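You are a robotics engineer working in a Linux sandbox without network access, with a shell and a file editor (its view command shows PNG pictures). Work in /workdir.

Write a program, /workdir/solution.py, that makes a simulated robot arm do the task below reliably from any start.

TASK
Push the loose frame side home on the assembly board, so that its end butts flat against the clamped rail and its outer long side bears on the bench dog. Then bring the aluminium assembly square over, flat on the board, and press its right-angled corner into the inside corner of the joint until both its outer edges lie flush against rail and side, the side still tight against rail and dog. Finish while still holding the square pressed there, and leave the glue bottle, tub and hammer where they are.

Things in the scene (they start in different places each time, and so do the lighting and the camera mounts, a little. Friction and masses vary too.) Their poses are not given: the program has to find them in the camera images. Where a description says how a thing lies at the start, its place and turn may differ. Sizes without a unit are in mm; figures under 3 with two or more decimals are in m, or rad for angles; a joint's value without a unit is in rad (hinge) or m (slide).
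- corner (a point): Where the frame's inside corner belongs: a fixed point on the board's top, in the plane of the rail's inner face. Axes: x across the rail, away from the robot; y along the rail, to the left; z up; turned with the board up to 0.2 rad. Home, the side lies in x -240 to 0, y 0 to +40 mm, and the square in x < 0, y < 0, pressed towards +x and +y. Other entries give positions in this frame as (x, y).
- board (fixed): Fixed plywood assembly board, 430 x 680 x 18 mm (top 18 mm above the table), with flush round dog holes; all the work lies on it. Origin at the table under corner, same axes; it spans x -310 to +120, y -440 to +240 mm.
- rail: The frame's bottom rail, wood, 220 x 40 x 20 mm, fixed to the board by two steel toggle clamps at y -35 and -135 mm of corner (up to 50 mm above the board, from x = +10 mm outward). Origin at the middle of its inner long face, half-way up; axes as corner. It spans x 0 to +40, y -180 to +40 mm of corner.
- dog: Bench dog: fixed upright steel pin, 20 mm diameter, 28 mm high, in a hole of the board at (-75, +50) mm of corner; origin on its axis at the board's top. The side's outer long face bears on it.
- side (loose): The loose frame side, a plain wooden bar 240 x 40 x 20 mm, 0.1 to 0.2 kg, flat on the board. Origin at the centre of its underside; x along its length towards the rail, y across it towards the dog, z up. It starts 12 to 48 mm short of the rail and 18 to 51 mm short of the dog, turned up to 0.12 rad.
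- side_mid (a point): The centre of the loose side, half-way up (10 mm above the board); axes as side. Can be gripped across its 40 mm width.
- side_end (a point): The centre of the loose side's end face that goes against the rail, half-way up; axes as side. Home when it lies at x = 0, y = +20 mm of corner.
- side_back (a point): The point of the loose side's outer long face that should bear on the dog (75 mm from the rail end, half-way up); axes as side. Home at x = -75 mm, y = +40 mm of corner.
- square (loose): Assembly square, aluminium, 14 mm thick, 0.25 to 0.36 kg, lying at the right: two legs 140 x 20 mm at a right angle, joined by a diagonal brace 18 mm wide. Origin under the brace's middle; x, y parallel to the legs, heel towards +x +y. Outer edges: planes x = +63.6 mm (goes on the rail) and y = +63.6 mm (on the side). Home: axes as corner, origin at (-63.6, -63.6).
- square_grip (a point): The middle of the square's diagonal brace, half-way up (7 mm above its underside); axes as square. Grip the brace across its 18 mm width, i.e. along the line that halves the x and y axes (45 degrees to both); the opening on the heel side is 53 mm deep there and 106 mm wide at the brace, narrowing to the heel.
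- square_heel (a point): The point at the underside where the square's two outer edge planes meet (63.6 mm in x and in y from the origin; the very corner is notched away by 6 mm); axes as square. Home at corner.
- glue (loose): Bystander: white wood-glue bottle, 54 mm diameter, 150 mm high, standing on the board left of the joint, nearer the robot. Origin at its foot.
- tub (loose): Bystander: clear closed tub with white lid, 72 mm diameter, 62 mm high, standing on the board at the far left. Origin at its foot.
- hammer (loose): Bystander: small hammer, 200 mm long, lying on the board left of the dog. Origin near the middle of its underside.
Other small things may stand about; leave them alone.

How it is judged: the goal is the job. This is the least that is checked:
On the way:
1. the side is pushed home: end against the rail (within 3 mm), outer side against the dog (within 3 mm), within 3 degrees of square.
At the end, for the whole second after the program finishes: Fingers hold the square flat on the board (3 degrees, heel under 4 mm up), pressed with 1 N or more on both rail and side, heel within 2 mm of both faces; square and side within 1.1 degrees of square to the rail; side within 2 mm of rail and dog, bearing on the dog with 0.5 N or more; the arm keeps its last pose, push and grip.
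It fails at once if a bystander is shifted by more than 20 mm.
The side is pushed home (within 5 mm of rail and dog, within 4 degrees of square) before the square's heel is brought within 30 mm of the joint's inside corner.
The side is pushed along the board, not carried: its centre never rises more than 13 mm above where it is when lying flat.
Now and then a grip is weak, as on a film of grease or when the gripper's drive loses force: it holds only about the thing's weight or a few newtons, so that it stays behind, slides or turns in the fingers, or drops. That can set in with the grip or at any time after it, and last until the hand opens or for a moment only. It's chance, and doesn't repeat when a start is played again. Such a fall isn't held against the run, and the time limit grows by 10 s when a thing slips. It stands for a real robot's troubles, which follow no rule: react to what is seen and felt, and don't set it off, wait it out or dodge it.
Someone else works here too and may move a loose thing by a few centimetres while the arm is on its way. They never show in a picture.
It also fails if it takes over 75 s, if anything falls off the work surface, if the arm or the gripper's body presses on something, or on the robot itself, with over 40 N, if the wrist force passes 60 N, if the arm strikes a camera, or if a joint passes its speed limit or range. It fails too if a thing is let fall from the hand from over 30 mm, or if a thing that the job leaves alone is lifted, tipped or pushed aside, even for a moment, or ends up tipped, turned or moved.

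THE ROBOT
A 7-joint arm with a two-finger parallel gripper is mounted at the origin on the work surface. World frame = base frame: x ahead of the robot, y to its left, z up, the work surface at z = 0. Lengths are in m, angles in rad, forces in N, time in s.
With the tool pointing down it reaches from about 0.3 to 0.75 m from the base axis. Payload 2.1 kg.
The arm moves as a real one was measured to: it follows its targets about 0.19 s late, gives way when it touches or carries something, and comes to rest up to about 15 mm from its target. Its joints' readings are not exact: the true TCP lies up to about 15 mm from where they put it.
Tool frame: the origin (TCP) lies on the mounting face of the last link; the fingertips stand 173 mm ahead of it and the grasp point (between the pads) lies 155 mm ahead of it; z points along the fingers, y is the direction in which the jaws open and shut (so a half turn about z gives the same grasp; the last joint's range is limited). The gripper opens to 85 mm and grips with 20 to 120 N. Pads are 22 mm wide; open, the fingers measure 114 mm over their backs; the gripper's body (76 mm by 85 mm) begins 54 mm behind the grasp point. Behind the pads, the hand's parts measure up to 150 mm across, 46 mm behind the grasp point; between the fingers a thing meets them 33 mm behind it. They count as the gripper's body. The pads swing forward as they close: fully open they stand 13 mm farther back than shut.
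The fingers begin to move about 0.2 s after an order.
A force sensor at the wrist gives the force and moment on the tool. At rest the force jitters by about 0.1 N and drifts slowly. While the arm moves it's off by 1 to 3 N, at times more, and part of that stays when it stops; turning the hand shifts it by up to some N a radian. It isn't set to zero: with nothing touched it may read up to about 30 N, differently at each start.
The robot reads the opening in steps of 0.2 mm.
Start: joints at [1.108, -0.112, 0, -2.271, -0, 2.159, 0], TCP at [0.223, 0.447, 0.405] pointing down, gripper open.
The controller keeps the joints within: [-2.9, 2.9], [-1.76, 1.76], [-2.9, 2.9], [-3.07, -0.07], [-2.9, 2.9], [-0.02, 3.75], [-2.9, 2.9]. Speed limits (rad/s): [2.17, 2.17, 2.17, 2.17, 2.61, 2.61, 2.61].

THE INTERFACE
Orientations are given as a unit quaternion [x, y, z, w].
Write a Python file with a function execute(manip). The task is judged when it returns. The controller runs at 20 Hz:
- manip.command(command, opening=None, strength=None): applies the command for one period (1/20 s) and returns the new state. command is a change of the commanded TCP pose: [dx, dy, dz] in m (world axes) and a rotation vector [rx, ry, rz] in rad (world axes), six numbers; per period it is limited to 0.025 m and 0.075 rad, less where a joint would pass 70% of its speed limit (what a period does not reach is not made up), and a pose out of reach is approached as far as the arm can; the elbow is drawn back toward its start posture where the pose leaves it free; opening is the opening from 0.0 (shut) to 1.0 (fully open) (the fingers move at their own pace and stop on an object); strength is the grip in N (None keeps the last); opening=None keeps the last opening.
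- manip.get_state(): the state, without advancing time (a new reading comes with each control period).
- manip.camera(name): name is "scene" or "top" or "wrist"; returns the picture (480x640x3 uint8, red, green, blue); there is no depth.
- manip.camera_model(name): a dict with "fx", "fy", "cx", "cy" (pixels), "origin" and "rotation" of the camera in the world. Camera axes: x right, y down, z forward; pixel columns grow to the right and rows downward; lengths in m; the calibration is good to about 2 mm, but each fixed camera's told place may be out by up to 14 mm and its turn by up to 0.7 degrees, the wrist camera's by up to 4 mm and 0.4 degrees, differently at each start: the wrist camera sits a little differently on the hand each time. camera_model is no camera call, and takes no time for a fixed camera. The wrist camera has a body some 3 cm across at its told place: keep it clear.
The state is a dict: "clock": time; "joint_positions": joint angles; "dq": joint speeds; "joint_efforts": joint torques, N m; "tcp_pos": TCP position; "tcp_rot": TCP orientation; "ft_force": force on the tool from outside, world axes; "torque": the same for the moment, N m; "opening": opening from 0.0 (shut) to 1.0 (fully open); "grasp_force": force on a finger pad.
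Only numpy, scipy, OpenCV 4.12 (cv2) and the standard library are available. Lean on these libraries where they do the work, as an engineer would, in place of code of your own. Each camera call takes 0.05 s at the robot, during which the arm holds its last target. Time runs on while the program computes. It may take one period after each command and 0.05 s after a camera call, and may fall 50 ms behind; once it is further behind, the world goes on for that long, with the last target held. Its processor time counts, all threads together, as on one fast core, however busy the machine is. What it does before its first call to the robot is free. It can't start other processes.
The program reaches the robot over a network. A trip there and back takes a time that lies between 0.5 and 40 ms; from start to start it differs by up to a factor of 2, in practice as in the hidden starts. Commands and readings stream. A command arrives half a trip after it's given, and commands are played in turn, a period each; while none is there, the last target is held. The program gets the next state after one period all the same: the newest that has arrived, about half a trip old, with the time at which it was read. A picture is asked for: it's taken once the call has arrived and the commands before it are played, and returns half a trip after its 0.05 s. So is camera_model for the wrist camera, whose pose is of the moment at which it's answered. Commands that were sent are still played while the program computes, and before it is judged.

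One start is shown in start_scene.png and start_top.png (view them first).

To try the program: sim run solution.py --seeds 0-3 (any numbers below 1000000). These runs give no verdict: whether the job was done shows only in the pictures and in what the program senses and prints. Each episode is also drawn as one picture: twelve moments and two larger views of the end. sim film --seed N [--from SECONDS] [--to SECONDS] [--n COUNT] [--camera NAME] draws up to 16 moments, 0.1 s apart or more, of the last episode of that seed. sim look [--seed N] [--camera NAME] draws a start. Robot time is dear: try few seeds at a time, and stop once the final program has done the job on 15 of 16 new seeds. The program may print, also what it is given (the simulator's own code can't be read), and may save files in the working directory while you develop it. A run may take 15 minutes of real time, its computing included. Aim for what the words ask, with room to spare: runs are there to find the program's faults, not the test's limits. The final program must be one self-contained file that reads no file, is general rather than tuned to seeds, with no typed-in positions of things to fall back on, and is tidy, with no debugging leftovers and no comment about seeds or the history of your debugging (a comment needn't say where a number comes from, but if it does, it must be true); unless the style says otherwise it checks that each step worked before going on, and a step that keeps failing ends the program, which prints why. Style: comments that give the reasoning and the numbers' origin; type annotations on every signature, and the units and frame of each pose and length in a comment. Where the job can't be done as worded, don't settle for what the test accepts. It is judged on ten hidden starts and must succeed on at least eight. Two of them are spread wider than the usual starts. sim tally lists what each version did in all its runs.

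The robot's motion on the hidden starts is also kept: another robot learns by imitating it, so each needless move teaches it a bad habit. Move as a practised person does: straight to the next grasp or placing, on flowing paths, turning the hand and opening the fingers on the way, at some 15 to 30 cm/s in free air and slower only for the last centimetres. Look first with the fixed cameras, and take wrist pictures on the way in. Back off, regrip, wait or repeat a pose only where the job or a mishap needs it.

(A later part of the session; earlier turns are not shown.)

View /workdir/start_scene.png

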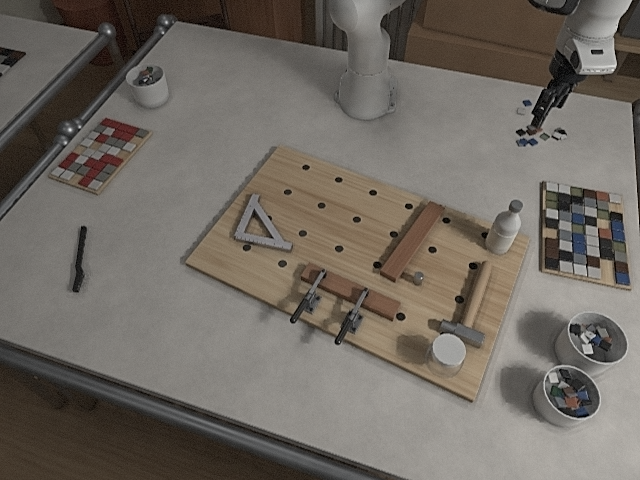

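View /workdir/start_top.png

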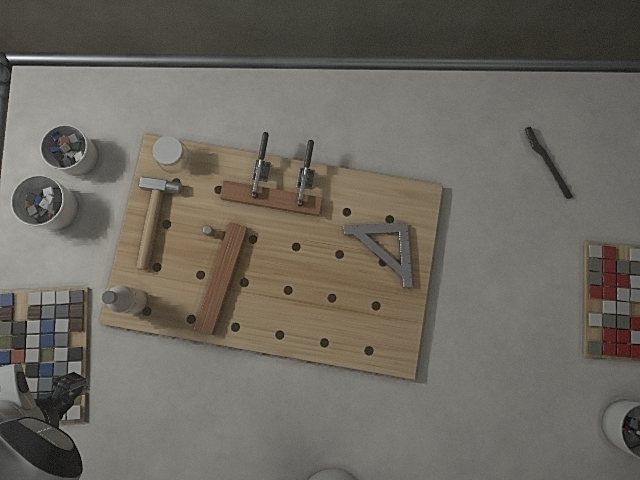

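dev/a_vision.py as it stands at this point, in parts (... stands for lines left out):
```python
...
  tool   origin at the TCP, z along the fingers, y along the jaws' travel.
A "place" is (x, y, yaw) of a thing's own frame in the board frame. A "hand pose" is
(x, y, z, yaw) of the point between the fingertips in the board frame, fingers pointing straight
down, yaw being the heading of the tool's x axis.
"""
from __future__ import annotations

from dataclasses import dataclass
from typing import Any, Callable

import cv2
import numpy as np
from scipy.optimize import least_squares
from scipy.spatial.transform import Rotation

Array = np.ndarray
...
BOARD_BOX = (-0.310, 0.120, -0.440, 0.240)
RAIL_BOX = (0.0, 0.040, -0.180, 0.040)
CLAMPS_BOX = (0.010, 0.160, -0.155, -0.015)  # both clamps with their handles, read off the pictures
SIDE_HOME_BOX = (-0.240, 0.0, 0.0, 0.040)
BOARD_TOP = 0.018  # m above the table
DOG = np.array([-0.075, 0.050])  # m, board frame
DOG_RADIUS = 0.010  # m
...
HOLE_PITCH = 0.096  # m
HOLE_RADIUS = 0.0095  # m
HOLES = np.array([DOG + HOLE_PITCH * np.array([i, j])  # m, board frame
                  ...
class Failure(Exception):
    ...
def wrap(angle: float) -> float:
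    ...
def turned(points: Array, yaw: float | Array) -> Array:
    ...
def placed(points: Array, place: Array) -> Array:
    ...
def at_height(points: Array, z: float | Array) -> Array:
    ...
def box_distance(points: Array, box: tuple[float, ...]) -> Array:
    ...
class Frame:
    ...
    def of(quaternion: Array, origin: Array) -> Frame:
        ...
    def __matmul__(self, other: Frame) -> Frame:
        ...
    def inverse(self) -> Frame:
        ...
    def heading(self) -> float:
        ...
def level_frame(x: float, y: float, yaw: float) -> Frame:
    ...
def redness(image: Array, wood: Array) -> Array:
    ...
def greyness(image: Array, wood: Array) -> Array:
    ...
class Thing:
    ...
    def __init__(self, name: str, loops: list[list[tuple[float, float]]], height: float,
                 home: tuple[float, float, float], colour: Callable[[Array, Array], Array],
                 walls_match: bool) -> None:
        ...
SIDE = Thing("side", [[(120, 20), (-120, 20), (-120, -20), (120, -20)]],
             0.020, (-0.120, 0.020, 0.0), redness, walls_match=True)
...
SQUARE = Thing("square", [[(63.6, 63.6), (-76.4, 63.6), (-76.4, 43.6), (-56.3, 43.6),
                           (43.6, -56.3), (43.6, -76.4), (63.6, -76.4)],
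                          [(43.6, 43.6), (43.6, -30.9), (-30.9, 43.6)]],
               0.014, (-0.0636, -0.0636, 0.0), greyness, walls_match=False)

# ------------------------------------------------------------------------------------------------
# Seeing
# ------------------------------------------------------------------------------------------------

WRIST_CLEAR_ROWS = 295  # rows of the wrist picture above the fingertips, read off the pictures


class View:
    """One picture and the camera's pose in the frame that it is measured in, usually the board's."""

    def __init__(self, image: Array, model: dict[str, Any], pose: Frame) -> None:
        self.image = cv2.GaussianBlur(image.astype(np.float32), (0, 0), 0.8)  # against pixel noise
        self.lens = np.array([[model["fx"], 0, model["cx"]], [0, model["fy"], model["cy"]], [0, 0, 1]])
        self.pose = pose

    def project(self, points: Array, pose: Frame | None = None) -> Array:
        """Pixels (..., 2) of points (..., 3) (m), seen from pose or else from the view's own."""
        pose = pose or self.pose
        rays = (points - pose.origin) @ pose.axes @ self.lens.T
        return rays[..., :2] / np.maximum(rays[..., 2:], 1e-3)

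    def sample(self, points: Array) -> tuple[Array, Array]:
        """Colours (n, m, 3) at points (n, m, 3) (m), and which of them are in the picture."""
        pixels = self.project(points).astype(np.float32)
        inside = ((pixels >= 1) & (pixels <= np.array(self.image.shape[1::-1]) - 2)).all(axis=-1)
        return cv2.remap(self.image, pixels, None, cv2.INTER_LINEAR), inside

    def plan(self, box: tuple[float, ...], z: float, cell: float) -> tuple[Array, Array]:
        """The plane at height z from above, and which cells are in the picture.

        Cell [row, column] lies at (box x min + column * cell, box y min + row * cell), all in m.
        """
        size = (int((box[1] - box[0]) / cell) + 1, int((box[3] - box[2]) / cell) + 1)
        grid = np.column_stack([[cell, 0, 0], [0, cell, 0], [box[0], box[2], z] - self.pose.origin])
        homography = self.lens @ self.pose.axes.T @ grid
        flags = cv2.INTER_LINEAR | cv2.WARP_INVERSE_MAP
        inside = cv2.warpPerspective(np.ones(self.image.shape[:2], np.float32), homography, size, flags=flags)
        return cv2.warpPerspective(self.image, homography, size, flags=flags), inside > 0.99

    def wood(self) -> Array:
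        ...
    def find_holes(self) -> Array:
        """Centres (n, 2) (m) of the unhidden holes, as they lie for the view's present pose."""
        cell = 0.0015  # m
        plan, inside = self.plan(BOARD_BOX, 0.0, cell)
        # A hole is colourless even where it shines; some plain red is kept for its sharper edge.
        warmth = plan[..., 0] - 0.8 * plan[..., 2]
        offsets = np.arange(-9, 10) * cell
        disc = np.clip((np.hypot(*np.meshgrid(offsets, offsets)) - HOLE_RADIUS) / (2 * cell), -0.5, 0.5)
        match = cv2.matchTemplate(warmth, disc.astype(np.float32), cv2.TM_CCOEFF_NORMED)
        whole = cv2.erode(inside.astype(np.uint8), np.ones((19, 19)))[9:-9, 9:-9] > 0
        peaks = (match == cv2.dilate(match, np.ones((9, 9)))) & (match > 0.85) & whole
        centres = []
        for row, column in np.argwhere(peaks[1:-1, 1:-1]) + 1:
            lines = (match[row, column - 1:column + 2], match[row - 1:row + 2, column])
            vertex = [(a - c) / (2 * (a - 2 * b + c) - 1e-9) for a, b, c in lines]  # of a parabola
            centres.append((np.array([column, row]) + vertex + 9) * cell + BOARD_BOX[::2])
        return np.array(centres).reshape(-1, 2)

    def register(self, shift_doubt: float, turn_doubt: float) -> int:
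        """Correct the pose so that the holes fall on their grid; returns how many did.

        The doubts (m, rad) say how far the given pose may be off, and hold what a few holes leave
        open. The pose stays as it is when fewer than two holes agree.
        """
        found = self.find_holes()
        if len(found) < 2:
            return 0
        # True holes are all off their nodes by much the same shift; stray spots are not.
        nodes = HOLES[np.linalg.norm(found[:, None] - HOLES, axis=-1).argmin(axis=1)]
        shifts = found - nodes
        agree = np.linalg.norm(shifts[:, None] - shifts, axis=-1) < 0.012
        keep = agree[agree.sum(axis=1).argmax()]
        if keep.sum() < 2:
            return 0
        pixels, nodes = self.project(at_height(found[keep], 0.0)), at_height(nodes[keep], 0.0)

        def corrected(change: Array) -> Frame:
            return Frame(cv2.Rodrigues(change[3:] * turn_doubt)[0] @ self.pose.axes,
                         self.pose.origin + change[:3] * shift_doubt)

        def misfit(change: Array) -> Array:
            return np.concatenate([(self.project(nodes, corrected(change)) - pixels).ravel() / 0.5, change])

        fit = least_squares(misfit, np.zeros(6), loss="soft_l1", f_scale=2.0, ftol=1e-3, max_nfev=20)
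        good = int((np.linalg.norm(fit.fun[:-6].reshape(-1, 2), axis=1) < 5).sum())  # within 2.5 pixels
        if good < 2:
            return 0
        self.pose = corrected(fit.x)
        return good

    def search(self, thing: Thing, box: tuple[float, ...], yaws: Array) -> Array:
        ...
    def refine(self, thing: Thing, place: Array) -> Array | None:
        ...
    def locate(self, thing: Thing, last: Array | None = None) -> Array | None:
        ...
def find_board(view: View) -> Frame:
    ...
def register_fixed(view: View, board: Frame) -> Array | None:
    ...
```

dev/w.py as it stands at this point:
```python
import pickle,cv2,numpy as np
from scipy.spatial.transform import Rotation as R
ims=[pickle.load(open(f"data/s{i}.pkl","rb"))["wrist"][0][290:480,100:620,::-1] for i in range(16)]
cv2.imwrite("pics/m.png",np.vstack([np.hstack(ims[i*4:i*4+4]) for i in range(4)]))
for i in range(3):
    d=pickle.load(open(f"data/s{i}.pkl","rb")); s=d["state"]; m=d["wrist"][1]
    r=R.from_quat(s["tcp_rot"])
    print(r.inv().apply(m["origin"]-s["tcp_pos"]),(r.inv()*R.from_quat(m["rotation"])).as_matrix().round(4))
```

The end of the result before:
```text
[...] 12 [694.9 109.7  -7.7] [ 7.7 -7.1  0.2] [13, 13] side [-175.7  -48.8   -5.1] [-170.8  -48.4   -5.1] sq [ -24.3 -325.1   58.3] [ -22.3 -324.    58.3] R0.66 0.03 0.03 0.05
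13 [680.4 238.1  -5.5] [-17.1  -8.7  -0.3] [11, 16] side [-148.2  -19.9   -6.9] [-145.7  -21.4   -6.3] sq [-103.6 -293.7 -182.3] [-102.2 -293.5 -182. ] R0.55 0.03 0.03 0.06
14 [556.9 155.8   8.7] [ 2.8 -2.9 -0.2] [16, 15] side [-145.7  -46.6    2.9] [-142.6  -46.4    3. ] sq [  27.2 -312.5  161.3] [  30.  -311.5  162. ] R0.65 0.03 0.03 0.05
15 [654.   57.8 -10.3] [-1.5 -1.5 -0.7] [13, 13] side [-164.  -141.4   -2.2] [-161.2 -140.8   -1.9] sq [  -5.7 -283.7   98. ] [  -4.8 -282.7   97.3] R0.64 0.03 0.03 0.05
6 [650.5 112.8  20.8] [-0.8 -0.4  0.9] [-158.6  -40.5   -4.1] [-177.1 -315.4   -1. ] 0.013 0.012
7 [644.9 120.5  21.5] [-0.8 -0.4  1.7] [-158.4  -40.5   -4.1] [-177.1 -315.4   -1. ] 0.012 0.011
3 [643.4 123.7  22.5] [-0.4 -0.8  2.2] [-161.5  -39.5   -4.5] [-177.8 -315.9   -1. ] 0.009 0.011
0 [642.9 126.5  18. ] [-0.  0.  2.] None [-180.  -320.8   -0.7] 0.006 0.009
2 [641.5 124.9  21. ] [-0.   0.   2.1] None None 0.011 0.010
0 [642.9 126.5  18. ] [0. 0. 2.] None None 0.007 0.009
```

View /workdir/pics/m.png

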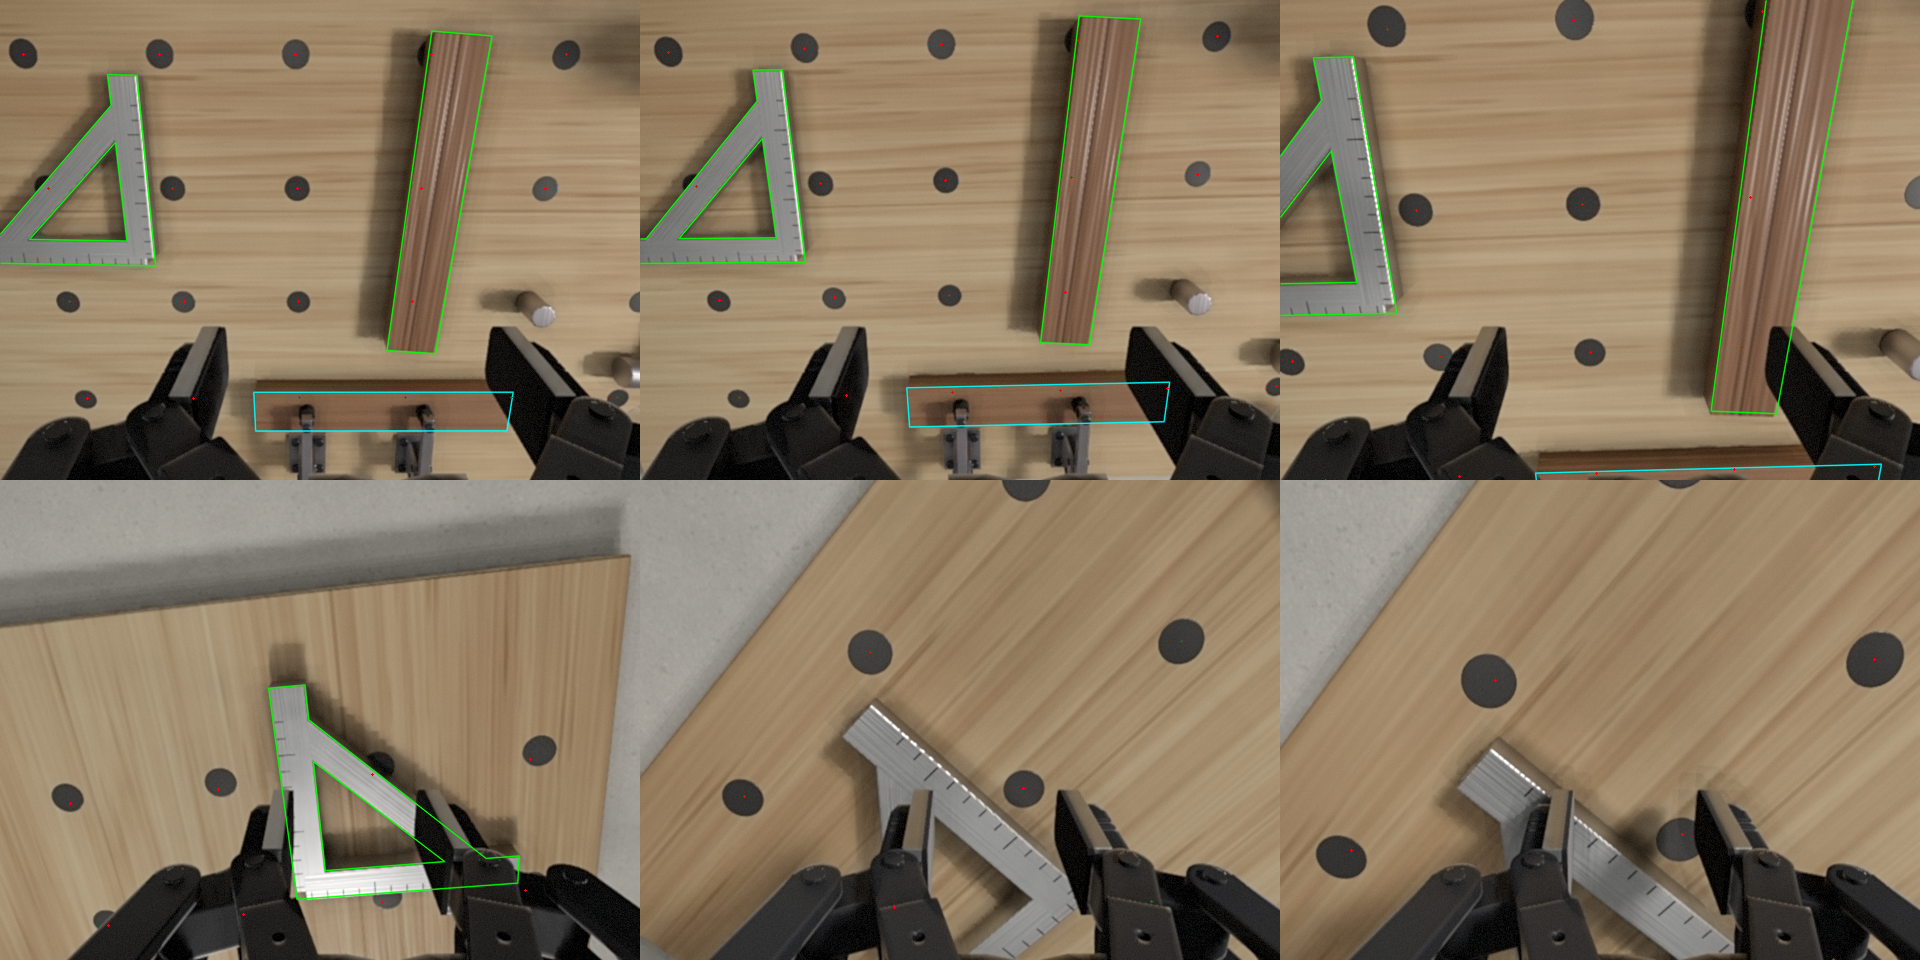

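```bash
cd /workdir; python3 - <<'E'
s=open("dev/a_vision.py").read()
s=s.replace('''WRIST_CLEAR_ROWS = 295  # rows of the wrist picture above the fingertips, read off the pictures


''','''
''')
s=s.replace('''        self.pose = pose

''','''        self.pose = pose
        self.clear = np.ones(image.shape[:2], np.float32)  # 0 where the hand hides the board

    def hide(self, corners: Array) -> None:
        """Leave out of the picture the convex body with these corners (n, 3) (m)."""
        cv2.fillConvexPoly(self.clear, cv2.convexHull(self.project(corners).astype(np.int32)), 0.0)

''')
s=s.replace('''        inside = ((pixels >= 1) & (pixels <= np.array(self.image.shape[1::-1]) - 2)).all(axis=-1)
''','''        inside = cv2.remap(self.clear, pixels, None, cv2.INTER_LINEAR) > 0.99
''')
s=s.replace("np.ones(self.image.shape[:2], np.float32), homography","self.clear, homography")
s=s.replace('''        whole = cv2.erode(inside.astype(np.uint8), np.ones((19, 19)))[9:-9, 9:-9] > 0
''','''        whole = cv2.erode(inside.astype(np.uint8), (disc < 0.5).astype(np.uint8))[9:-9, 9:-9] > 0
''')
s=s.replace('''        open. The pose stays as it is when fewer than two holes agree.
        """
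        found = self.find_holes()
        if len(found) < 2:
''','''        open.
        """
        found = self.find_holes()
        if len(found) == 0:
''')
s=s.replace('''        if keep.sum() < 2:
            return 0
''','''        if keep.sum() == 1:  # a lone spot is believed only close to where a hole is due
            keep = np.linalg.norm(shifts, axis=1) < 2.5 * shift_doubt
        if not keep.any():
            return 0
''')
s=s.replace('''        if good < 2:
            return 0
        self.pose = corrected(fit.x)
''','''        if good:
            self.pose = corrected(fit.x)
''')
s=s.replace("from dataclasses import dataclass\n","from dataclasses import dataclass\nfrom itertools import product\n")
open("dev/a_vision.py","w").write(s)
E
cat > dev/b_motion.py <<'E'


# ------------------------------------------------------------------------------------------------
# Moving
# ------------------------------------------------------------------------------------------------

PERIOD = 0.05  # s
FINGER_LENGTH = 0.173  # m from the TCP to the fingertips
FULL_OPENING = 0.085  # m
HAND_DOWN = np.diag([1.0, -1.0, -1.0])  # the tool's axes in the board frame at yaw 0
# The arm's lag of about 0.2 s, taken as a dead time and a first-order lag of equal size.
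DEAD_TIME, LAG = 0.11, 0.11  # s
# Joint friction leaves the arm some 5 mm and 1 degree off its target; PI feedback takes that out.
GAIN, RESET_RATE = 0.3, 3.0  # 1, 1/s
# The arm gives way by about 1 mm/N, so this settles a force at some 2.5/s, well below its lag.
FORCE_RATE = 0.0025  # m/s per N
TWIST_RATE = 0.08  # rad/s per N m
FORCE_LIMIT = 35.0  # N; well short of the 60 N that the wrist may take


def ease(share: float | Array) -> Array:
    """A smooth step from 0 to 1; its peak speed is 1.57 times its mean."""
    return (1 - np.cos(np.pi * np.clip(share, 0, 1))) / 2


@dataclass
class Stroke:
    """One smooth move. Strokes add up, so that a correction blends into the move under way."""
    change: Array  # of the hand pose (m, m, m, rad), board frame
    start: float  # s of commanded time
    duration: float  # s

    def progress(self, time: float) -> Array:
        return self.change * ease((time - self.start) / self.duration)


class Arm:
    """Leads the fingertips along strokes in the board frame, or by force along chosen axes."""

    def __init__(self, manip: Any, board: Frame, mount: Frame, wrist_model: dict[str, Any]) -> None:
        """board: the board frame in the world. mount: the wrist camera in the tool frame."""
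        self.manip, self.board, self.mount, self.wrist_model = manip, board, mount, wrist_model
        self.registered = False  # whether a wrist picture has tied the board to the arm's readings
        self.state = manip.get_state()
        self.aim = np.zeros(4)  # the hand pose asked for now
        self.aim = self.hand()
        self.expected = self.aim.copy()  # where the lagging arm should be now
        self.history = [(self.state["clock"], self.aim.copy())]
        self.strokes: list[Stroke] = []
        self.time = 0.0  # s of commanded time, which stands still during pictures
        self.climb = 0.0  # m/s, upward speed asked for besides the strokes
        self.last_error = np.zeros(6)
        self.push = np.full(3, np.nan)  # N to exert along the board's axes; NaN: follow the strokes
        self.let_turn = False  # whether the yaw gives way to the twist on the hand
        self.zero = np.zeros(4)
        self.zero = self.load()
        self.opening, self.strength = FULL_OPENING, 60.0  # m, N

    def tool(self, state: dict[str, Any] | None = None) -> Frame:
        """The tool frame in the board frame."""
        state = state or self.state
        return self.board.inverse() @ Frame.of(state["tcp_rot"], state["tcp_pos"])

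    def hand(self, tool: Frame | None = None) -> Array:
        """The measured hand pose; its yaw runs on past a half turn as the wrist's does."""
        tool = tool or self.tool()
        tips = tool.origin + FINGER_LENGTH * tool.axes[:, 2]
        return np.append(tips, self.aim[3] + wrap(tool.heading() - self.aim[3]))

    def goal(self) -> Array:
        """The hand pose at which the strokes under way will end."""
        return self.aim + sum(stroke.change - stroke.progress(self.time) for stroke in self.strokes)

    def time_left(self) -> float:
        """Seconds until the strokes under way have ended."""
        return max([stroke.start + stroke.duration - self.time for stroke in self.strokes], default=0.0)

    def width(self) -> float:
        """The measured opening (m)."""
        return self.state["opening"] * FULL_OPENING

    def load(self) -> Array:
        """What the hand exerts, less the zero: force (N, board frame) and twist about its axis (N m)."""
        force = self.board.axes.T @ self.state["ft_force"]
        twist = -self.tool().axes[:, 2] @ self.board.axes.T @ self.state["torque"]
        return -np.append(force, twist) - self.zero

    def wrist_joint(self, pose: Array) -> float:
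        """The last joint's angle (rad) at a hand pose: pointing down, the arm's bearing less the yaw."""
        x, y, _ = self.board.axes @ pose[:3] + self.board.origin
        return float(np.arctan2(y, x) - self.board.heading() - pose[3])

    def add(self, change: Array, duration: float, delay: float = 0.0) -> None:
        """Add a level stroke: change is (x, y, yaw) in m and rad, board frame; times in s."""
        self.strokes.append(Stroke(np.insert(change, 2, 0.0), self.time + delay, duration))

    def steer(self, pose: Array, duration: float) -> None:
        """Bend the strokes under way so that they end at the x, y and yaw of a hand pose."""
        self.add(np.delete(pose - self.goal(), 2), duration)

    def seek_height(self, z: float, speed: float) -> None:
        """Head for fingertip height z (m) in the next period, at up to speed (m/s), without jerks."""
        gap = z - self.aim[2]
        wanted = np.sign(gap) * min(speed, np.sqrt(2 * 0.3 * abs(gap)), abs(gap) / (2 * PERIOD))
        self.climb += np.clip(wanted - self.climb, -0.7 * PERIOD, 0.7 * PERIOD)

    def halt(self) -> None:
        """Drop all strokes and pushes, and stay where the hand is."""
        self.strokes, self.climb, self.let_turn = [], 0.0, False
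        self.push[:] = np.nan
        self.aim = self.hand()
        self.expected = self.aim.copy()
        self.history = [(self.state["clock"], self.aim.copy())]
        self.last_error[[0, 1, 2, 5]] = 0

    def step(self) -> None:
        """Command one period."""
        tool, load, clock = self.tool(), self.load(), self.state["clock"]
        if np.linalg.norm(load[:3]) > FORCE_LIMIT:
            raise Failure(f"the hand met a force of {np.linalg.norm(load[:3]):.0f} N")
        hand = self.hand(tool)
        planned = np.array([0, 0, self.climb * PERIOD, 0])
        for stroke in self.strokes:
            planned += stroke.progress(self.time + PERIOD) - stroke.progress(self.time)
        self.time += PERIOD
        self.strokes = [stroke for stroke in self.strokes if stroke.start + stroke.duration > self.time]
        self.aim += planned

        # Feedback compares the hand with where its lag should have it, not with the aim.
        clocks, aims = zip(*self.history)
        delayed = np.array([np.interp(clock - DEAD_TIME + PERIOD, clocks, row) for row in np.transpose(aims)])
        self.expected += (delayed - self.expected) * (1 - np.exp(-(clock - clocks[-1]) / LAG))
        yielding = np.append(~np.isnan(self.push), self.let_turn)
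        self.aim[yielding] = self.expected[yielding] = hand[yielding]
        for aim in aims:
            aim[yielding] = hand[yielding]
        self.history = self.history[-8:] + [(clock, self.aim.copy())]
        upright = Rotation.from_euler("z", self.expected[3]).as_matrix() @ HAND_DOWN
        error = np.append(self.expected[:3] - hand[:3], Rotation.from_matrix(upright @ tool.axes.T).as_rotvec())
        move = GAIN * (error - self.last_error) + RESET_RATE * PERIOD * error
        self.last_error = error
        move[[0, 1, 2, 5]] += planned

        by_force = np.clip(FORCE_RATE * (self.push - load[:3]), -0.025, 0.025) * PERIOD
        move[:3] = np.where(yielding[:3], by_force, move[:3])
        if self.let_turn:
            move[5] = -TWIST_RATE * load[3] * PERIOD

        # Turns are meant about the fingertips, while the robot turns about its TCP.
        shift = move[:3] - np.cross(move[3:], FINGER_LENGTH * tool.axes[:, 2])
        self.state = self.manip.command(np.append(self.board.axes @ shift, self.board.axes @ move[3:]),
                                        opening=self.opening / FULL_OPENING, strength=self.strength)

    def look(self) -> tuple[View, Array]:
        """Take a wrist picture and correct the board's pose by it; returns it and its hand pose."""
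        before = self.state
        image = self.manip.camera("wrist")
        after = self.state = self.manip.get_state()
        # The picture dates from the start of the call's 0.05 s, between these two readings.
        share = np.clip(1 - PERIOD / max(after["clock"] - before["clock"], PERIOD), 0, 1)
        first, second = self.tool(before), self.tool(after)
        turn = Rotation.from_matrix(second.axes @ first.axes.T).as_rotvec()
        tool = Frame(Rotation.from_rotvec(share * turn).as_matrix() @ first.axes,
                     first.origin + share * (second.origin - first.origin))
        told = tool @ self.mount
        view = View(image, self.wrist_model, told)
        # Boxes in the tool frame (m) around each finger and around the linkage behind them.
        inner = self.width() / 2 - 0.004
        for box in ([(-0.015, 0.015), (inner, inner + 0.024), (0.110, 0.178)],
                    [(-0.015, 0.015), (-inner, -inner - 0.024), (0.110, 0.178)],
                    [(-0.021, 0.060), (-0.085, 0.085), (0.080, 0.126)]):
            view.hide(np.array(list(product(*box))) @ tool.axes.T + tool.origin)
        # At first the fixed cameras' errors are in the pose too; later only the drift of the arm's.
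        holes = view.register(0.004, 0.005) if self.registered else view.register(0.015, 0.012)
        self.registered |= holes >= 3
        self.board = self.board @ told @ view.pose.inverse()
        return view, self.hand(view.pose @ self.mount.inverse())


# ------------------------------------------------------------------------------------------------
# The job
# ------------------------------------------------------------------------------------------------

CRUISE_SPEED = 0.19  # m/s, a stroke's mean in free air, so 0.3 m/s at its peak
SLIDE_SPEED = 0.12  # m/s, a stroke's mean with a thing on the board
TURN_SPEED = 0.85  # rad/s, mean; the peak stays under the controller's 1.5 rad/s
WRIST_RANGE = 2.83  # rad; the last joint stops at 2.9
# Fingertip heights above the board, m.
CRUISE_HEIGHT = 0.095  # clears the 50 mm clamps and shows the wrist camera several holes
BOTTLE_HEIGHT = 0.190  # clears the 150 mm glue bottle
CLEAR_HEIGHT = 0.036  # clears side, square and the 28 mm dog
# Left of this y (m, board frame) the hand, 75 mm to either side, stays above the bottle.
BOTTLE_ZONE = 0.045
BEAR_DOWN = 4.0  # N that keep a sliding thing flat: more than the sensor's error in motion
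PARKING = np.array([-0.130, -0.190, 0.0])  # a place where the square is clear of the side's grip
TRIES = 4  # for each of the two things


class Mishap(Exception):
    """A step went wrong in a way that another try can mend; the message says how."""


@dataclass(frozen=True)
class Grip:
    """How a thing is held and pressed home."""
    width: float  # m between the pads when holding
    opening: float  # m between the pads on the way down
    height: float  # m, fingertips above the board
    strength: float  # N
    press: float  # N, along each of x and y


# Both openings leave 13 mm to either side; that is the middle of the room inside the square.
GRIPS = {SIDE: Grip(0.040, 0.066, 0.007, 60.0, 5.0), SQUARE: Grip(0.018, 0.044, 0.004, 80.0, 8.0)}


def hand_for(place: Array, hold: Array, z: float) -> Array:
    """The hand pose at height z (m) for a thing's place; hold is the hand's (x, y, yaw) in its frame."""
    return np.append(placed(hold[:2], place), [z, place[2] + hold[2]])


def hold_of(hand: Array, place: Array) -> Array:
    """The hand's (x, y, yaw) in the frame of a thing at place (m, rad)."""
    return np.append(turned(hand[:2] - place[:2], -place[2]), hand[3] - place[2])


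def place_of(hand: Array, hold: Array) -> Array:
    """The place of a thing that is held so at a hand pose."""
    yaw = hand[3] - hold[2]
    return np.append(hand[:2] - turned(hold[:2], yaw), yaw)


def side_is_home(place: Array, slack: float) -> bool:
    """Whether the side is within slack (m) of rail and dog, and within 2 degrees of square."""
    end, back = placed(np.array([[0.120, 0.0], [0.045, 0.020]]), place)  # m, board frame
    return bool(abs(end[0]) < slack and abs(back[1] - 0.040) < slack and abs(place[2]) < np.radians(2))


def plan_slide(start: Array, goal: Array) -> tuple[Array, float, float, float]:
    """The shortest slide of the square between two places that keeps it off rail, clamps and side.

    It is made of two overlapping strokes by way of a via point, and a turn. Returns that point
    (m, board frame), the duration (s), and the shares of it at which the turn starts and ends.
    """
    share = np.linspace(0, 1, 21)[:, None]
    middle = (start[:2] + goal[:2]) / 2
    vias = np.array([middle, *product(np.linspace(-0.21, -0.03, 7), np.linspace(-0.34, -0.10, 7))])[:, None]
    paths = start[:2] + ease(share / 0.7) * (vias - start[:2]) + ease((share - 0.3) / 0.7) * (goal[:2] - vias)
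    lengths = np.linalg.norm(np.diff(paths, axis=1), axis=-1).sum(axis=1)
    outline = np.vstack([SQUARE.loops[0], SQUARE.rim[::8]])
    options = []
    for begin, end in ((0.0, 0.9), (0.0, 0.65), (0.2, 0.9), (0.35, 0.9), (0.2, 0.7)):
        yaws = start[2] + (goal[2] - start[2]) * ease((share - begin) / (end - begin))
        points = paths[:, :, None] + turned(outline, yaws)
        gaps = np.min([box_distance(points, box).min(axis=2) for box in (RAIL_BOX, CLAMPS_BOX, SIDE_HOME_BOX)], axis=0)
        # 20 mm of room cover the arm's tracking error; where the start has less, it must not shrink.
        shortfall = np.maximum(min(0.020, gaps[0, 0]) - gaps.min(axis=1), 0)
        durations = np.maximum(0.4 + lengths / SLIDE_SPEED, abs(goal[2] - start[2]) / TURN_SPEED / (end - begin))
        costs = durations + 5 * lengths + 500 * shortfall
        best = costs.argmin()
        options.append((costs[best], (vias[best, 0], float(durations[best]), begin, end)))
    return min(options, key=lambda option: option[0])[1]


class Job:
    """The task's steps, and what is known of where the two things lie."""

    def __init__(self, manip: Any) -> None:
        """Survey the board with the fixed cameras."""
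        self.manip = manip
        wrist_model, state = manip.camera_model("wrist"), manip.get_state()
        mount = (Frame.of(state["tcp_rot"], state["tcp_pos"]).inverse()
                 @ Frame.of(wrist_model["rotation"], wrist_model["origin"]))
        views = {name: self.fixed_view(name) for name in ("top", "scene")}
        rough = find_board(views["top"])
        boards = {name: register_fixed(view, rough) for name, view in views.items()}
        self.cameras = {name: views[name].pose for name in views if boards[name] is not None}  # board frame
        if not self.cameras:
            raise Failure("the board's holes cannot be made out")
        # The two cameras' mounts err independently, so their mean is the better guess.
        self.arm = Arm(manip, level_frame(*np.mean([boards[name] for name in self.cameras], axis=0)),
                       mount, wrist_model)
        self.places: dict[Thing, Array] = {}
        for thing in (SIDE, SQUARE):
            place = next((p for name in self.cameras if (p := views[name].locate(thing)) is not None), None)
            if place is None:
                raise Failure(f"the {thing.name} is not to be seen on the board")
            self.places[thing] = place
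        self.hold = np.zeros(3)  # the hand's (x, y, yaw) in the frame of the thing that it is after
        self.firm_grip = (0.0, 0.0)  # width (m) and pad force (N) when the fingers had closed

    def fixed_view(self, name: str) -> View:
        """A fixed camera's picture, with its told pose in the world."""
        model = self.manip.camera_model(name)
        return View(self.manip.camera(name), model, Frame.of(model["rotation"], model["origin"]))

    def survey(self, thing: Thing, anywhere: bool) -> Array | None:
        """A thing's place by the fixed cameras; the scene camera first, as the arm hides less from it."""
        for name in reversed(self.cameras):
            view = self.fixed_view(name)
            view.pose = self.cameras[name]
            place = view.locate(thing, self.places[thing])
            if place is None and anywhere:
                place = view.locate(thing)
            if place is not None:
                self.note(thing, place)
                return self.places[thing]
        return None

    def note(self, thing: Thing, place: Array) -> None:
        """Keep a new place, its yaw running on from the old one."""
        old = self.places[thing][2]
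        self.places[thing] = np.append(place[:2], old + wrap(place[2] - old))

    def reach(self, thing: Thing) -> None:
        """Bring the open fingers down around a thing in one arc, following it with the wrist camera."""
        arm, grip = self.arm, GRIPS[thing]

        def target() -> Array:
            return hand_for(self.places[thing], self.hold, grip.height)

        def miss(pose: Array) -> float:
            """Level distance (m) from the target; a turn counts by its effect 60 mm from the axis."""
            off = pose - target()
            return float(np.hypot(*off[:2]) + 0.06 * abs(off[3]))

        def head_for_target() -> None:
            off = target() - arm.goal()
            arm.steer(target(), max(0.25 + np.hypot(*off[:2]) / CRUISE_SPEED, abs(off[3]) / TURN_SPEED))

        # From among the things on the board, the way to anywhere else starts straight up.
        if miss(arm.aim) > 0.006:
            while arm.aim[2] < CLEAR_HEIGHT - 0.008:
                arm.seek_height(CRUISE_HEIGHT, 0.15)
                arm.step()
        head_for_target()

        confirmed = arm.aim[2] < CLEAR_HEIGHT and arm.climb <= 0  # already around it, after a slip
        misses, next_look, deadline = 0, arm.time, arm.time + arm.time_left() + 6.0
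        while not confirmed or arm.hand()[2] > grip.height + 0.0015:
            if arm.time > deadline:
                raise Mishap(f"the hand does not get down to the {thing.name}")
            away, hand = miss(arm.aim), arm.hand()
            if hand[2] > CLEAR_HEIGHT - 0.005:
                arm.opening = grip.opening
                arm.zero += 0.3 * arm.load()  # nothing is touched up here
            elif arm.load()[2] > 4.0:
                if hand[2] > thing.height / 2 + 0.002:
                    raise Mishap(f"a finger came down on something beside or on the {thing.name}")
                break  # the fingertips have met the board a little early

            # Pictures once the thing is in view, the last one just above it: it may yet be moved.
            if not confirmed and away < 0.06 and arm.time >= next_look:
                view, seen_from = arm.look()
                place = view.locate(thing, self.places[thing])
                if place is not None and arm.registered:
                    self.note(thing, place)
                    confirmed = seen_from[2] < CLEAR_HEIGHT + 0.022 and miss(seen_from) < 0.010
                    misses = 0
                elif (misses := misses + 1) >= 2 and (misses > 4 or self.survey(thing, True) is None):
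                    raise Mishap(f"the wrist camera does not find the {thing.name}")
                head_for_target()
                next_look = arm.time + 0.35

            # Down a funnel whose neck opens only when the fingers are known to straddle the thing.
            if arm.aim[1] > BOTTLE_ZONE:
                floor = BOTTLE_HEIGHT
            elif confirmed and miss(hand) < (0.006 if hand[2] > CLEAR_HEIGHT - 0.008 else 0.010):
                floor = grip.height
            elif misses:
                floor = CRUISE_HEIGHT
            else:
                floor = min(CLEAR_HEIGHT - 0.004 + 1.2 * away, max(CRUISE_HEIGHT, arm.aim[2]))
            arm.seek_height(floor, 0.15 if floor > arm.aim[2] else min(0.02 + 1.8 * arm.aim[2], 0.2))
            arm.step()
        arm.climb = 0.0

    def close(self, thing: Thing) -> None:
        """Close the fingers, and check that it is the thing that they hold."""
        arm, grip = self.arm, GRIPS[thing]
        arm.opening, arm.strength = 0.0, grip.strength
        widths = []
        while len(widths) < 8 or widths[-3] - widths[-1] > 0.0005:
            arm.step()
            widths.append(arm.width())
        self.firm_grip = (arm.width(), arm.state["grasp_force"])
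        if abs(arm.width() - grip.width) > 0.004:
            raise Mishap(f"the fingers closed to {1000 * arm.width():.0f} mm on the {thing.name}")
        arm.push[2] = BEAR_DOWN
        if self.check_hold(thing) > 0.015:
            raise Mishap(f"the {thing.name} is gripped too far from the intended spot")

    def check_hold(self, thing: Thing) -> float:
        """See how the thing lies in the hand; returns how far (m) it has shifted there."""
        view, hand = self.arm.look()
        due = place_of(hand, self.hold)
        place = view.refine(thing, due)
        if place is None:
            place = view.locate(thing, due)
        if place is None:
            raise Mishap(f"the {thing.name} is not seen in the hand")
        self.places[thing], self.hold = place, hold_of(hand, place)
        return float(np.hypot(*(place - due)[:2]) + 0.06 * abs(place[2] - due[2]))

    def step_holding(self, thing: Thing) -> None:
        """One period with a thing in the hand, feeling for a failing grip or an obstacle."""
        arm = self.arm
        arm.step()
        self.places[thing] = place_of(arm.hand(), self.hold)
        if arm.state["grasp_force"] < 0.2 * GRIPS[thing].strength or abs(arm.width() - self.firm_grip[0]) > 0.003:
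            raise Mishap(f"the grip on the {thing.name} gave way")
        if np.linalg.norm(arm.load()[:2]) > 22.0:
            raise Mishap(f"the {thing.name} ran into something")

    def release(self, thing: Thing) -> None:
        """Stop pushing and open the fingers until they are clear of the thing."""
        arm, grip = self.arm, GRIPS[thing]
        arm.halt()
        arm.opening = grip.opening
        for _ in range(20):
            if arm.width() > grip.width + 0.010:
                break
            arm.step()

    def slide(self, thing: Thing, goal: Array) -> None:
        """Follow the strokes under way towards a place, checking the hold on the way and near the end."""
        arm = self.arm
        for left in [*np.arange(arm.time_left() - 1.3, 1.0, -1.3), 0.3]:  # s before the end
            while arm.time_left() > left:
                self.step_holding(thing)
            if self.check_hold(thing) > 0.008:
                raise Mishap(f"the {thing.name} slipped in the fingers")
            arm.steer(hand_for(goal, self.hold, 0.0), max(0.3, min(left, 1.0)))

    def press_home(self, thing: Thing) -> None:
        """Close the last gap on the diagonal, and press along x and y until both stops bear."""
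        arm, grip = self.arm, GRIPS[thing]
        near = hand_for(thing.home - [0.003, 0.003, 0.0], self.hold, 0.0)
        arm.steer(near, 0.3 + np.linalg.norm((near - arm.goal())[:2]) / 0.06)
        while arm.time_left() > 0.1:
            self.step_holding(thing)
            # Turning has shifted the sensor's zero, so it is taken anew short of the stops. It then
            # holds the sliding friction too, and what is pressed beyond it goes into the stops.
            if (thing.home - self.places[thing])[:2].min() > 0.008:
                arm.zero += 0.3 * arm.load() * [1, 1, 0, 1]
        arm.strokes = []
        arm.push[:2] = grip.press
        track, steady = [], 0
        while steady < (6 if thing is SQUARE else 2):
            self.step_holding(thing)
            load = arm.load()
            track.append(self.places[thing])
            if len(track) > 6 / PERIOD or (track[-1] - thing.home)[:2].max() > 0.008:
                raise Mishap(f"the {thing.name} does not come to bear on both stops")
            # The square's long edge finds the rail's direction better than any picture does. The
            # side's short end cannot, and the push on the dog would twist it, so its yaw is held.
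            arm.let_turn |= thing is SQUARE and load[:2].min() > 0.5 * grip.press
            still = len(track) > 5 and (np.abs(track[-1] - track[-5]) < [0.0004, 0.0004, 0.002]).all()
            steady = steady + 1 if still and load[:2].min() > 0.8 * grip.press else 0
        self.check_hold(thing)

    def choose_side_hold(self) -> Array:
        """A grip across the side, with room for the fingers beside the square and the dog.

        28 mm behind the middle is preferred: from there the wrist camera sees the side's near end,
        and with it any slip lengthwise.
        """
        others = np.vstack([placed(SQUARE.rim, self.places[SQUARE]), DOG - [0.0, DOG_RADIUS]])
        others = turned(others - self.places[SIDE][:2], -self.places[SIDE][2])  # m, side's frame
        half = GRIPS[SIDE].opening / 2 + 0.015  # m to the fingers' backs

        def room(x: float) -> float:
            return min(box_distance(others, (x - 0.012, x + 0.012, -half, half)).min(), 0.008)

        return np.array([max((-0.028, -0.045, -0.060, -0.075, -0.090), key=room), 0.0, 0.0])

    def bring_side_home(self) -> None:
        """Grip the side, slide it against rail and dog, and let go."""
        arm = self.arm
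        self.hold = self.choose_side_hold()
        self.reach(SIDE)
        self.close(SIDE)
        short = SIDE.home - [0.010, 0.010, 0.0]
        way = hand_for(short, self.hold, 0.0) - arm.goal()
        if (short - self.places[SIDE])[:2].max() > 0:
            duration = max(0.5 + np.hypot(*way[:2]) / SLIDE_SPEED, 2 * abs(way[3]) / TURN_SPEED)
            arm.add(np.delete(way, 2), duration)
            self.slide(SIDE, short)
        self.press_home(SIDE)
        if not side_is_home(self.places[SIDE], 0.003):
            raise Mishap("the side stopped short of rail or dog")
        self.release(SIDE)

    def choose_square_hold(self) -> Array:
        """Choose the way round to grip the brace and to turn; returns the place to slide the square to.

        That is just short of home, unless the wrist's range only allows part of the turn.
        """
        arm, place = self.arm, self.places[SQUARE]
        # With 24 mm to each stop the heel is still more than 30 mm from the corner.
        short = SQUARE.home - [0.024, 0.024, 0.0]
        options = []
        for laps, half_turns in product((-1, 0, 1), range(-2, 3)):
            start = np.append(place[:2], wrap(place[2]) + 2 * np.pi * laps)
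            hold = np.array([0.0, 0.0, -np.pi / 4 + np.pi * half_turns])
            grasp = hand_for(start, hold, 0.0)
            for goal, penalty in ((short, 0.0), (PARKING + [0, 0, start[2] / 2], 100.0)):
                ends = (grasp, hand_for(goal, hold, 0.0))
                if max(abs(arm.wrist_joint(pose)) for pose in ends) < WRIST_RANGE:
                    options.append((abs(grasp[3] - arm.aim[3]) + 2 * abs(start[2]) + penalty, start, hold, goal))
        _, self.places[SQUARE], self.hold, goal = min(options, key=lambda option: option[0])
        return goal

    def slide_square(self, goal: Array) -> None:
        """Slide the held square to a place, turning it on the way."""
        arm = self.arm
        start = self.places[SQUARE]
        via, duration, begin, end = plan_slide(start, goal)
        way = hand_for(goal, self.hold, 0.0) - arm.goal()
        arm.add(np.append(via - start[:2], 0.0), 0.7 * duration)
        arm.add(np.append(way[:2] - (via - start[:2]), 0.0), 0.7 * duration, 0.3 * duration)
        arm.add(np.array([0.0, 0.0, way[3]]), (end - begin) * duration, begin * duration)
        self.slide(SQUARE, goal)

    def side_has_moved(self) -> bool:
        """Whether the fixed cameras, good to some 3 mm here, show the side away from home."""
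        place = self.survey(SIDE, False)
        return place is not None and not side_is_home(place, 0.005)

    def bring_square_home(self) -> bool:
        """Grip the square, slide it into the joint and press. False: set down with the job unfinished."""
        arm = self.arm
        goal = self.choose_square_hold()
        self.reach(SQUARE)
        self.close(SQUARE)
        off = np.abs(self.places[SQUARE] - SQUARE.home)
        at_joint = off[:2].max() < 0.030 and off[2] < 0.06  # gripped anew after a slip
        if not self.side_has_moved():
            if not at_joint:
                self.slide_square(goal)
            if goal[2] == 0:
                self.press_home(SQUARE)
                off = np.abs(self.places[SQUARE] - SQUARE.home)
                if not self.side_has_moved():
                    if off[:2].max() > 0.004 or off[2] > np.radians(1.5):
                        raise Mishap("the square is not seen flush in the corner")
                    self.step_holding(SQUARE)
                    return True
        # The side must be pushed again, or the turn needs a second grip: the square makes room.
        if self.places[SQUARE][1] > PARKING[1] + 0.030:
            arm.halt()
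            arm.push[2] = BEAR_DOWN
            self.slide_square(np.append(PARKING[:2], self.places[SQUARE][2]))
        while arm.time_left() > 0:
            self.step_holding(SQUARE)
        self.release(SQUARE)
        return False

    def recover(self, thing: Thing) -> None:
        """After a mishap: let go, and find the thing again, from higher up if need be."""
        arm = self.arm
        self.release(thing)
        place = arm.look()[0].locate(thing, self.places[thing])
        if place is not None:
            self.note(thing, place)
            return
        while arm.aim[2] < CRUISE_HEIGHT - 0.002:
            arm.seek_height(CRUISE_HEIGHT, 0.15)
            arm.step()
        arm.climb = 0.0
        place = arm.look()[0].locate(thing, self.places[thing])
        if place is not None:
            self.note(thing, place)
        elif self.survey(thing, True) is None:
            raise Failure(f"the {thing.name} is lost from sight")

    def run(self) -> None:
        """Work on the side until it is home, then on the square until it is pressed in."""
        tries = {SIDE: 0, SQUARE: 0}
        side_done = False
        while True:
            thing = SQUARE if side_done else SIDE
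            tries[thing] += 1
            if tries[thing] > TRIES:
                raise Failure(f"the {thing.name} is not home after {TRIES} tries")
            try:
                if thing is SIDE:
                    self.bring_side_home()
                    side_done = True
                elif self.bring_square_home():
                    return
                else:
                    side_done = side_is_home(self.places[SIDE], 0.005)
            except Mishap as mishap:
                print(f"{self.arm.state['clock']:.1f} s: {mishap}")
                self.recover(thing)


def execute(manip: Any) -> None:
    """Do the job; on success the arm is left holding the square pressed into the joint."""
    try:
        job = Job(manip)
        job.run()
    except Failure as failure:
        print(f"Stopped: {failure}.")
        return
    x, y, down, _ = job.arm.load()
    print(f"Done: the square is held with {x:.1f} N towards the rail, {y:.1f} N towards the side, {down:.1f} N down.")
E
cat > dev/c_rec.py <<'E'


_exec=execute
def execute(manip):
    import pickle,zlib,traceback
    L=[];P=[];U=np.array([1e3,1e3,57.3])
    np.set_printoptions(precision=1,suppress=True,linewidth=200)
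    st=Arm.step
    def step(a):
        st(a); L.append(dict(t=a.state["clock"],hand=a.hand(),aim=a.aim.copy(),err=a.last_error.copy(),load=a.load(),zero=a.zero.copy(),w=a.width(),gf=a.state["grasp_force"],q=a.state["joint_positions"],push=a.push.copy(),raw=a.state))
    Arm.step=step
    lk=Arm.look; reg=View.register; last={}
    def register(v,*x):
        n=reg(v,*x); last["n"]=n; return n
    View.register=register
    def look(a):
        b0=a.tool(); s0=a.state; h0=a.hand(); v,h=lk(a)
        P.append(dict(t=a.state["clock"],im=v.image.astype("u1"),clear=v.clear>0,lens=v.lens,pose=(v.pose.axes,v.pose.origin),n=last["n"],fits=[],before=s0,after=a.state,hand=h,board=(a.board.axes,a.board.origin),mount=(a.mount.axes,a.mount.origin))); v.rec=P[-1]
        return v,h
    Arm.look=look
    fv=Job.fixed_view
    def fixed_view(j,n):
        v=fv(j,n); P.append(dict(t=manip.get_state()["clock"],im=v.image.astype("u1"),clear=v.clear>0,lens=v.lens,n=-1,fits=[],hand=np.zeros(4))); v.rec=P[-1]; return v
    Job.fixed_view=fixed_view
    rf=View.refine
    def refine(v,t,p):
        r=rf(v,t,p); v.rec["fits"].append((t.name,p.copy(),r)); v.rec["pose"]=(v.pose.axes,v.pose.origin); return r
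    View.refine=refine
    ev=[]
    for n in ("reach","close","slide","press_home","release","recover"):
        def mk(n,f):
            def g(j,t,*a):
                ev.append("%s(%s)@%.1f"%(n,t.name[:2],j.arm.state["clock"])); return f(j,t,*a)
            return g
        setattr(Job,n,mk(n,getattr(Job,n)))
    try: _exec(manip)
    except Exception: print(traceback.format_exc())
    print(" ".join(ev))
    tail=[]
    for _ in range(20):
        s=manip.command(np.zeros(6)); tail.append(s)
    end={n:manip.camera(n) for n in("wrist","scene")}
    k=zlib.crc32(P[0]["im"].tobytes())%100000
    print("REC",k,"F after 1s",tail[-1]["ft_force"]-L[-1]["raw"]["ft_force"],"gf",tail[-1]["grasp_force"])
    pickle.dump((L,P,tail,end),open("/workdir/data/r%d.pkl"%k,"wb"))
E
cat > dev/go.sh <<'E'
cd /workdir; cat dev/a_vision.py dev/b_motion.py > solution.py; cat solution.py dev/c_rec.py > dev/rec.py; sim run dev/rec.py --seeds $1
E
cat > dev/show.py <<'E'
import sys,pickle; sys.path.insert(0,"."); sys.path.insert(0,"dev")
from solution import *
np.set_printoptions(precision=1,suppress=True,linewidth=220)
L,P,tail,end=pickle.load(open(f"data/r{sys.argv[1]}.pkl","rb"))
U4=np.array([1e3,1e3,1e3,57.3]);U=U4[1:]
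t0,t1,k=(float(sys.argv[2]),float(sys.argv[3]),int(sys.argv[4])) if len(sys.argv)>2 else (0,0,1)
for l in L[::k]:
    if t0<l["t"]<t1: print("%.2f"%l["t"],l["hand"]*U4,"e",l["err"][:3]*1e3,l["err"][3:]*57.3,"F",l["load"][:3],"%.2f w%.1f g%.0f q7 %.2f"%(l["load"][3],l["w"]*1e3,l["gf"],l["q"][6]),"z",l["zero"][:3])
out=[]
for p in P:
    print("pic %.2f n=%d"%(p["t"],p["n"]),p["hand"]*U4,[(n,None if r is None else r*U) for n,a,r in p["fits"]],(p["board"][1]*1e3,Rotation.from_matrix(p["board"][0]).as_rotvec()*57.3) if "board" in p else "")
    im=p["im"].copy(); im[~p["clear"],2]+=60
    if "pose" in p:
        v=View(im,dict(fx=p["lens"][0,0],fy=p["lens"][1,1],cx=p["lens"][0,2],cy=p["lens"][1,2]),Frame(*p["pose"]))
        for n,a,r in p["fits"]:
            t=SIDE if n=="side" else SQUARE
            for l in t.loops: cv2.polylines(im,[(v.project(at_height(placed(l,a if r is None else r),t.height))*16).astype("i4")],True,(255,0,0) if r is None else (0,255,0),1,cv2.LINE_AA,4)
        for h in v.project(at_height(HOLES,0.)): cv2.circle(im,tuple(h.round().clip(-999,999).astype(int)),2,(255,0,0),-1)
    cv2.putText(im,"%.1f n=%d"%(p["t"],p["n"]),(5,25),0,.8,(255,255,0),2); out.append(im)
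out=[cv2.resize(o,(480,360),interpolation=cv2.INTER_AREA) for o in out+list(end.values())]
while len(out)%4: out.append(out[0]*0)
cv2.imwrite("pics/m.png",np.vstack([np.hstack(out[i:i+4]) for i in range(0,len(out),4)])[...,::-1])
E
bash dev/go.sh 3
```

```text
seed 3: stopped at 31.35 s: the force at the wrist passed 60 N (31.35 s, 0.07 s of it while the program computed)
  peaks (forces smoothed over 0.04 s; joint_speed as a share of its limit): {'wrist_N': 68.55, 'joint_speed': 0.43}
seed 3 drawn, picture: /workdir/pics/film_18_3.png
1 run
```

View /workdir/pics/film_18_3.png

```bash
cd /workdir; ls data/r*
```

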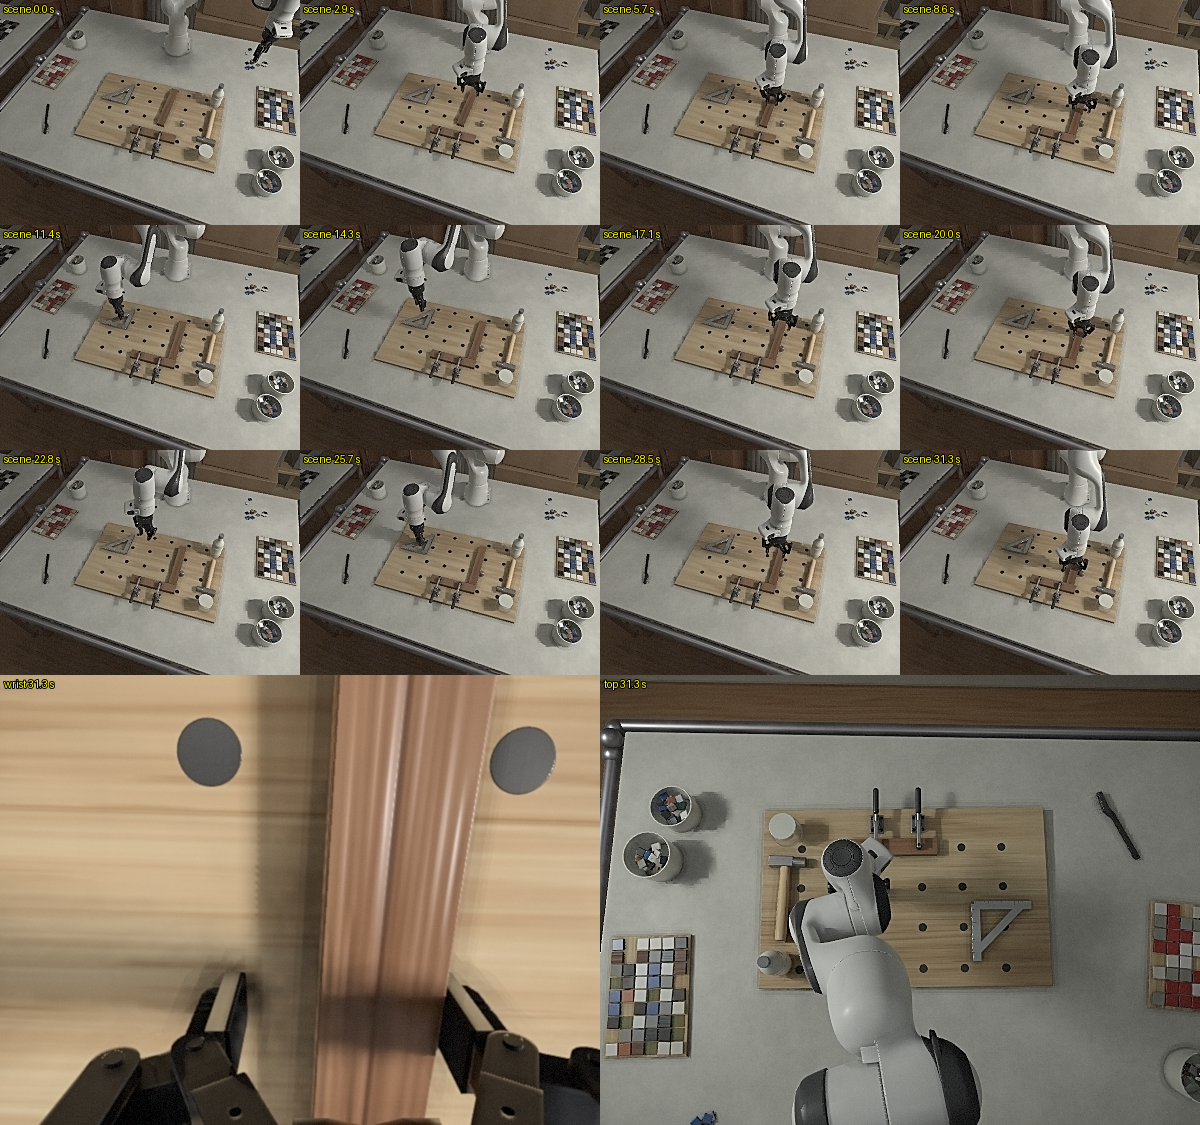

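```text
ls: cannot access 'data/r*': No such file or directory
```

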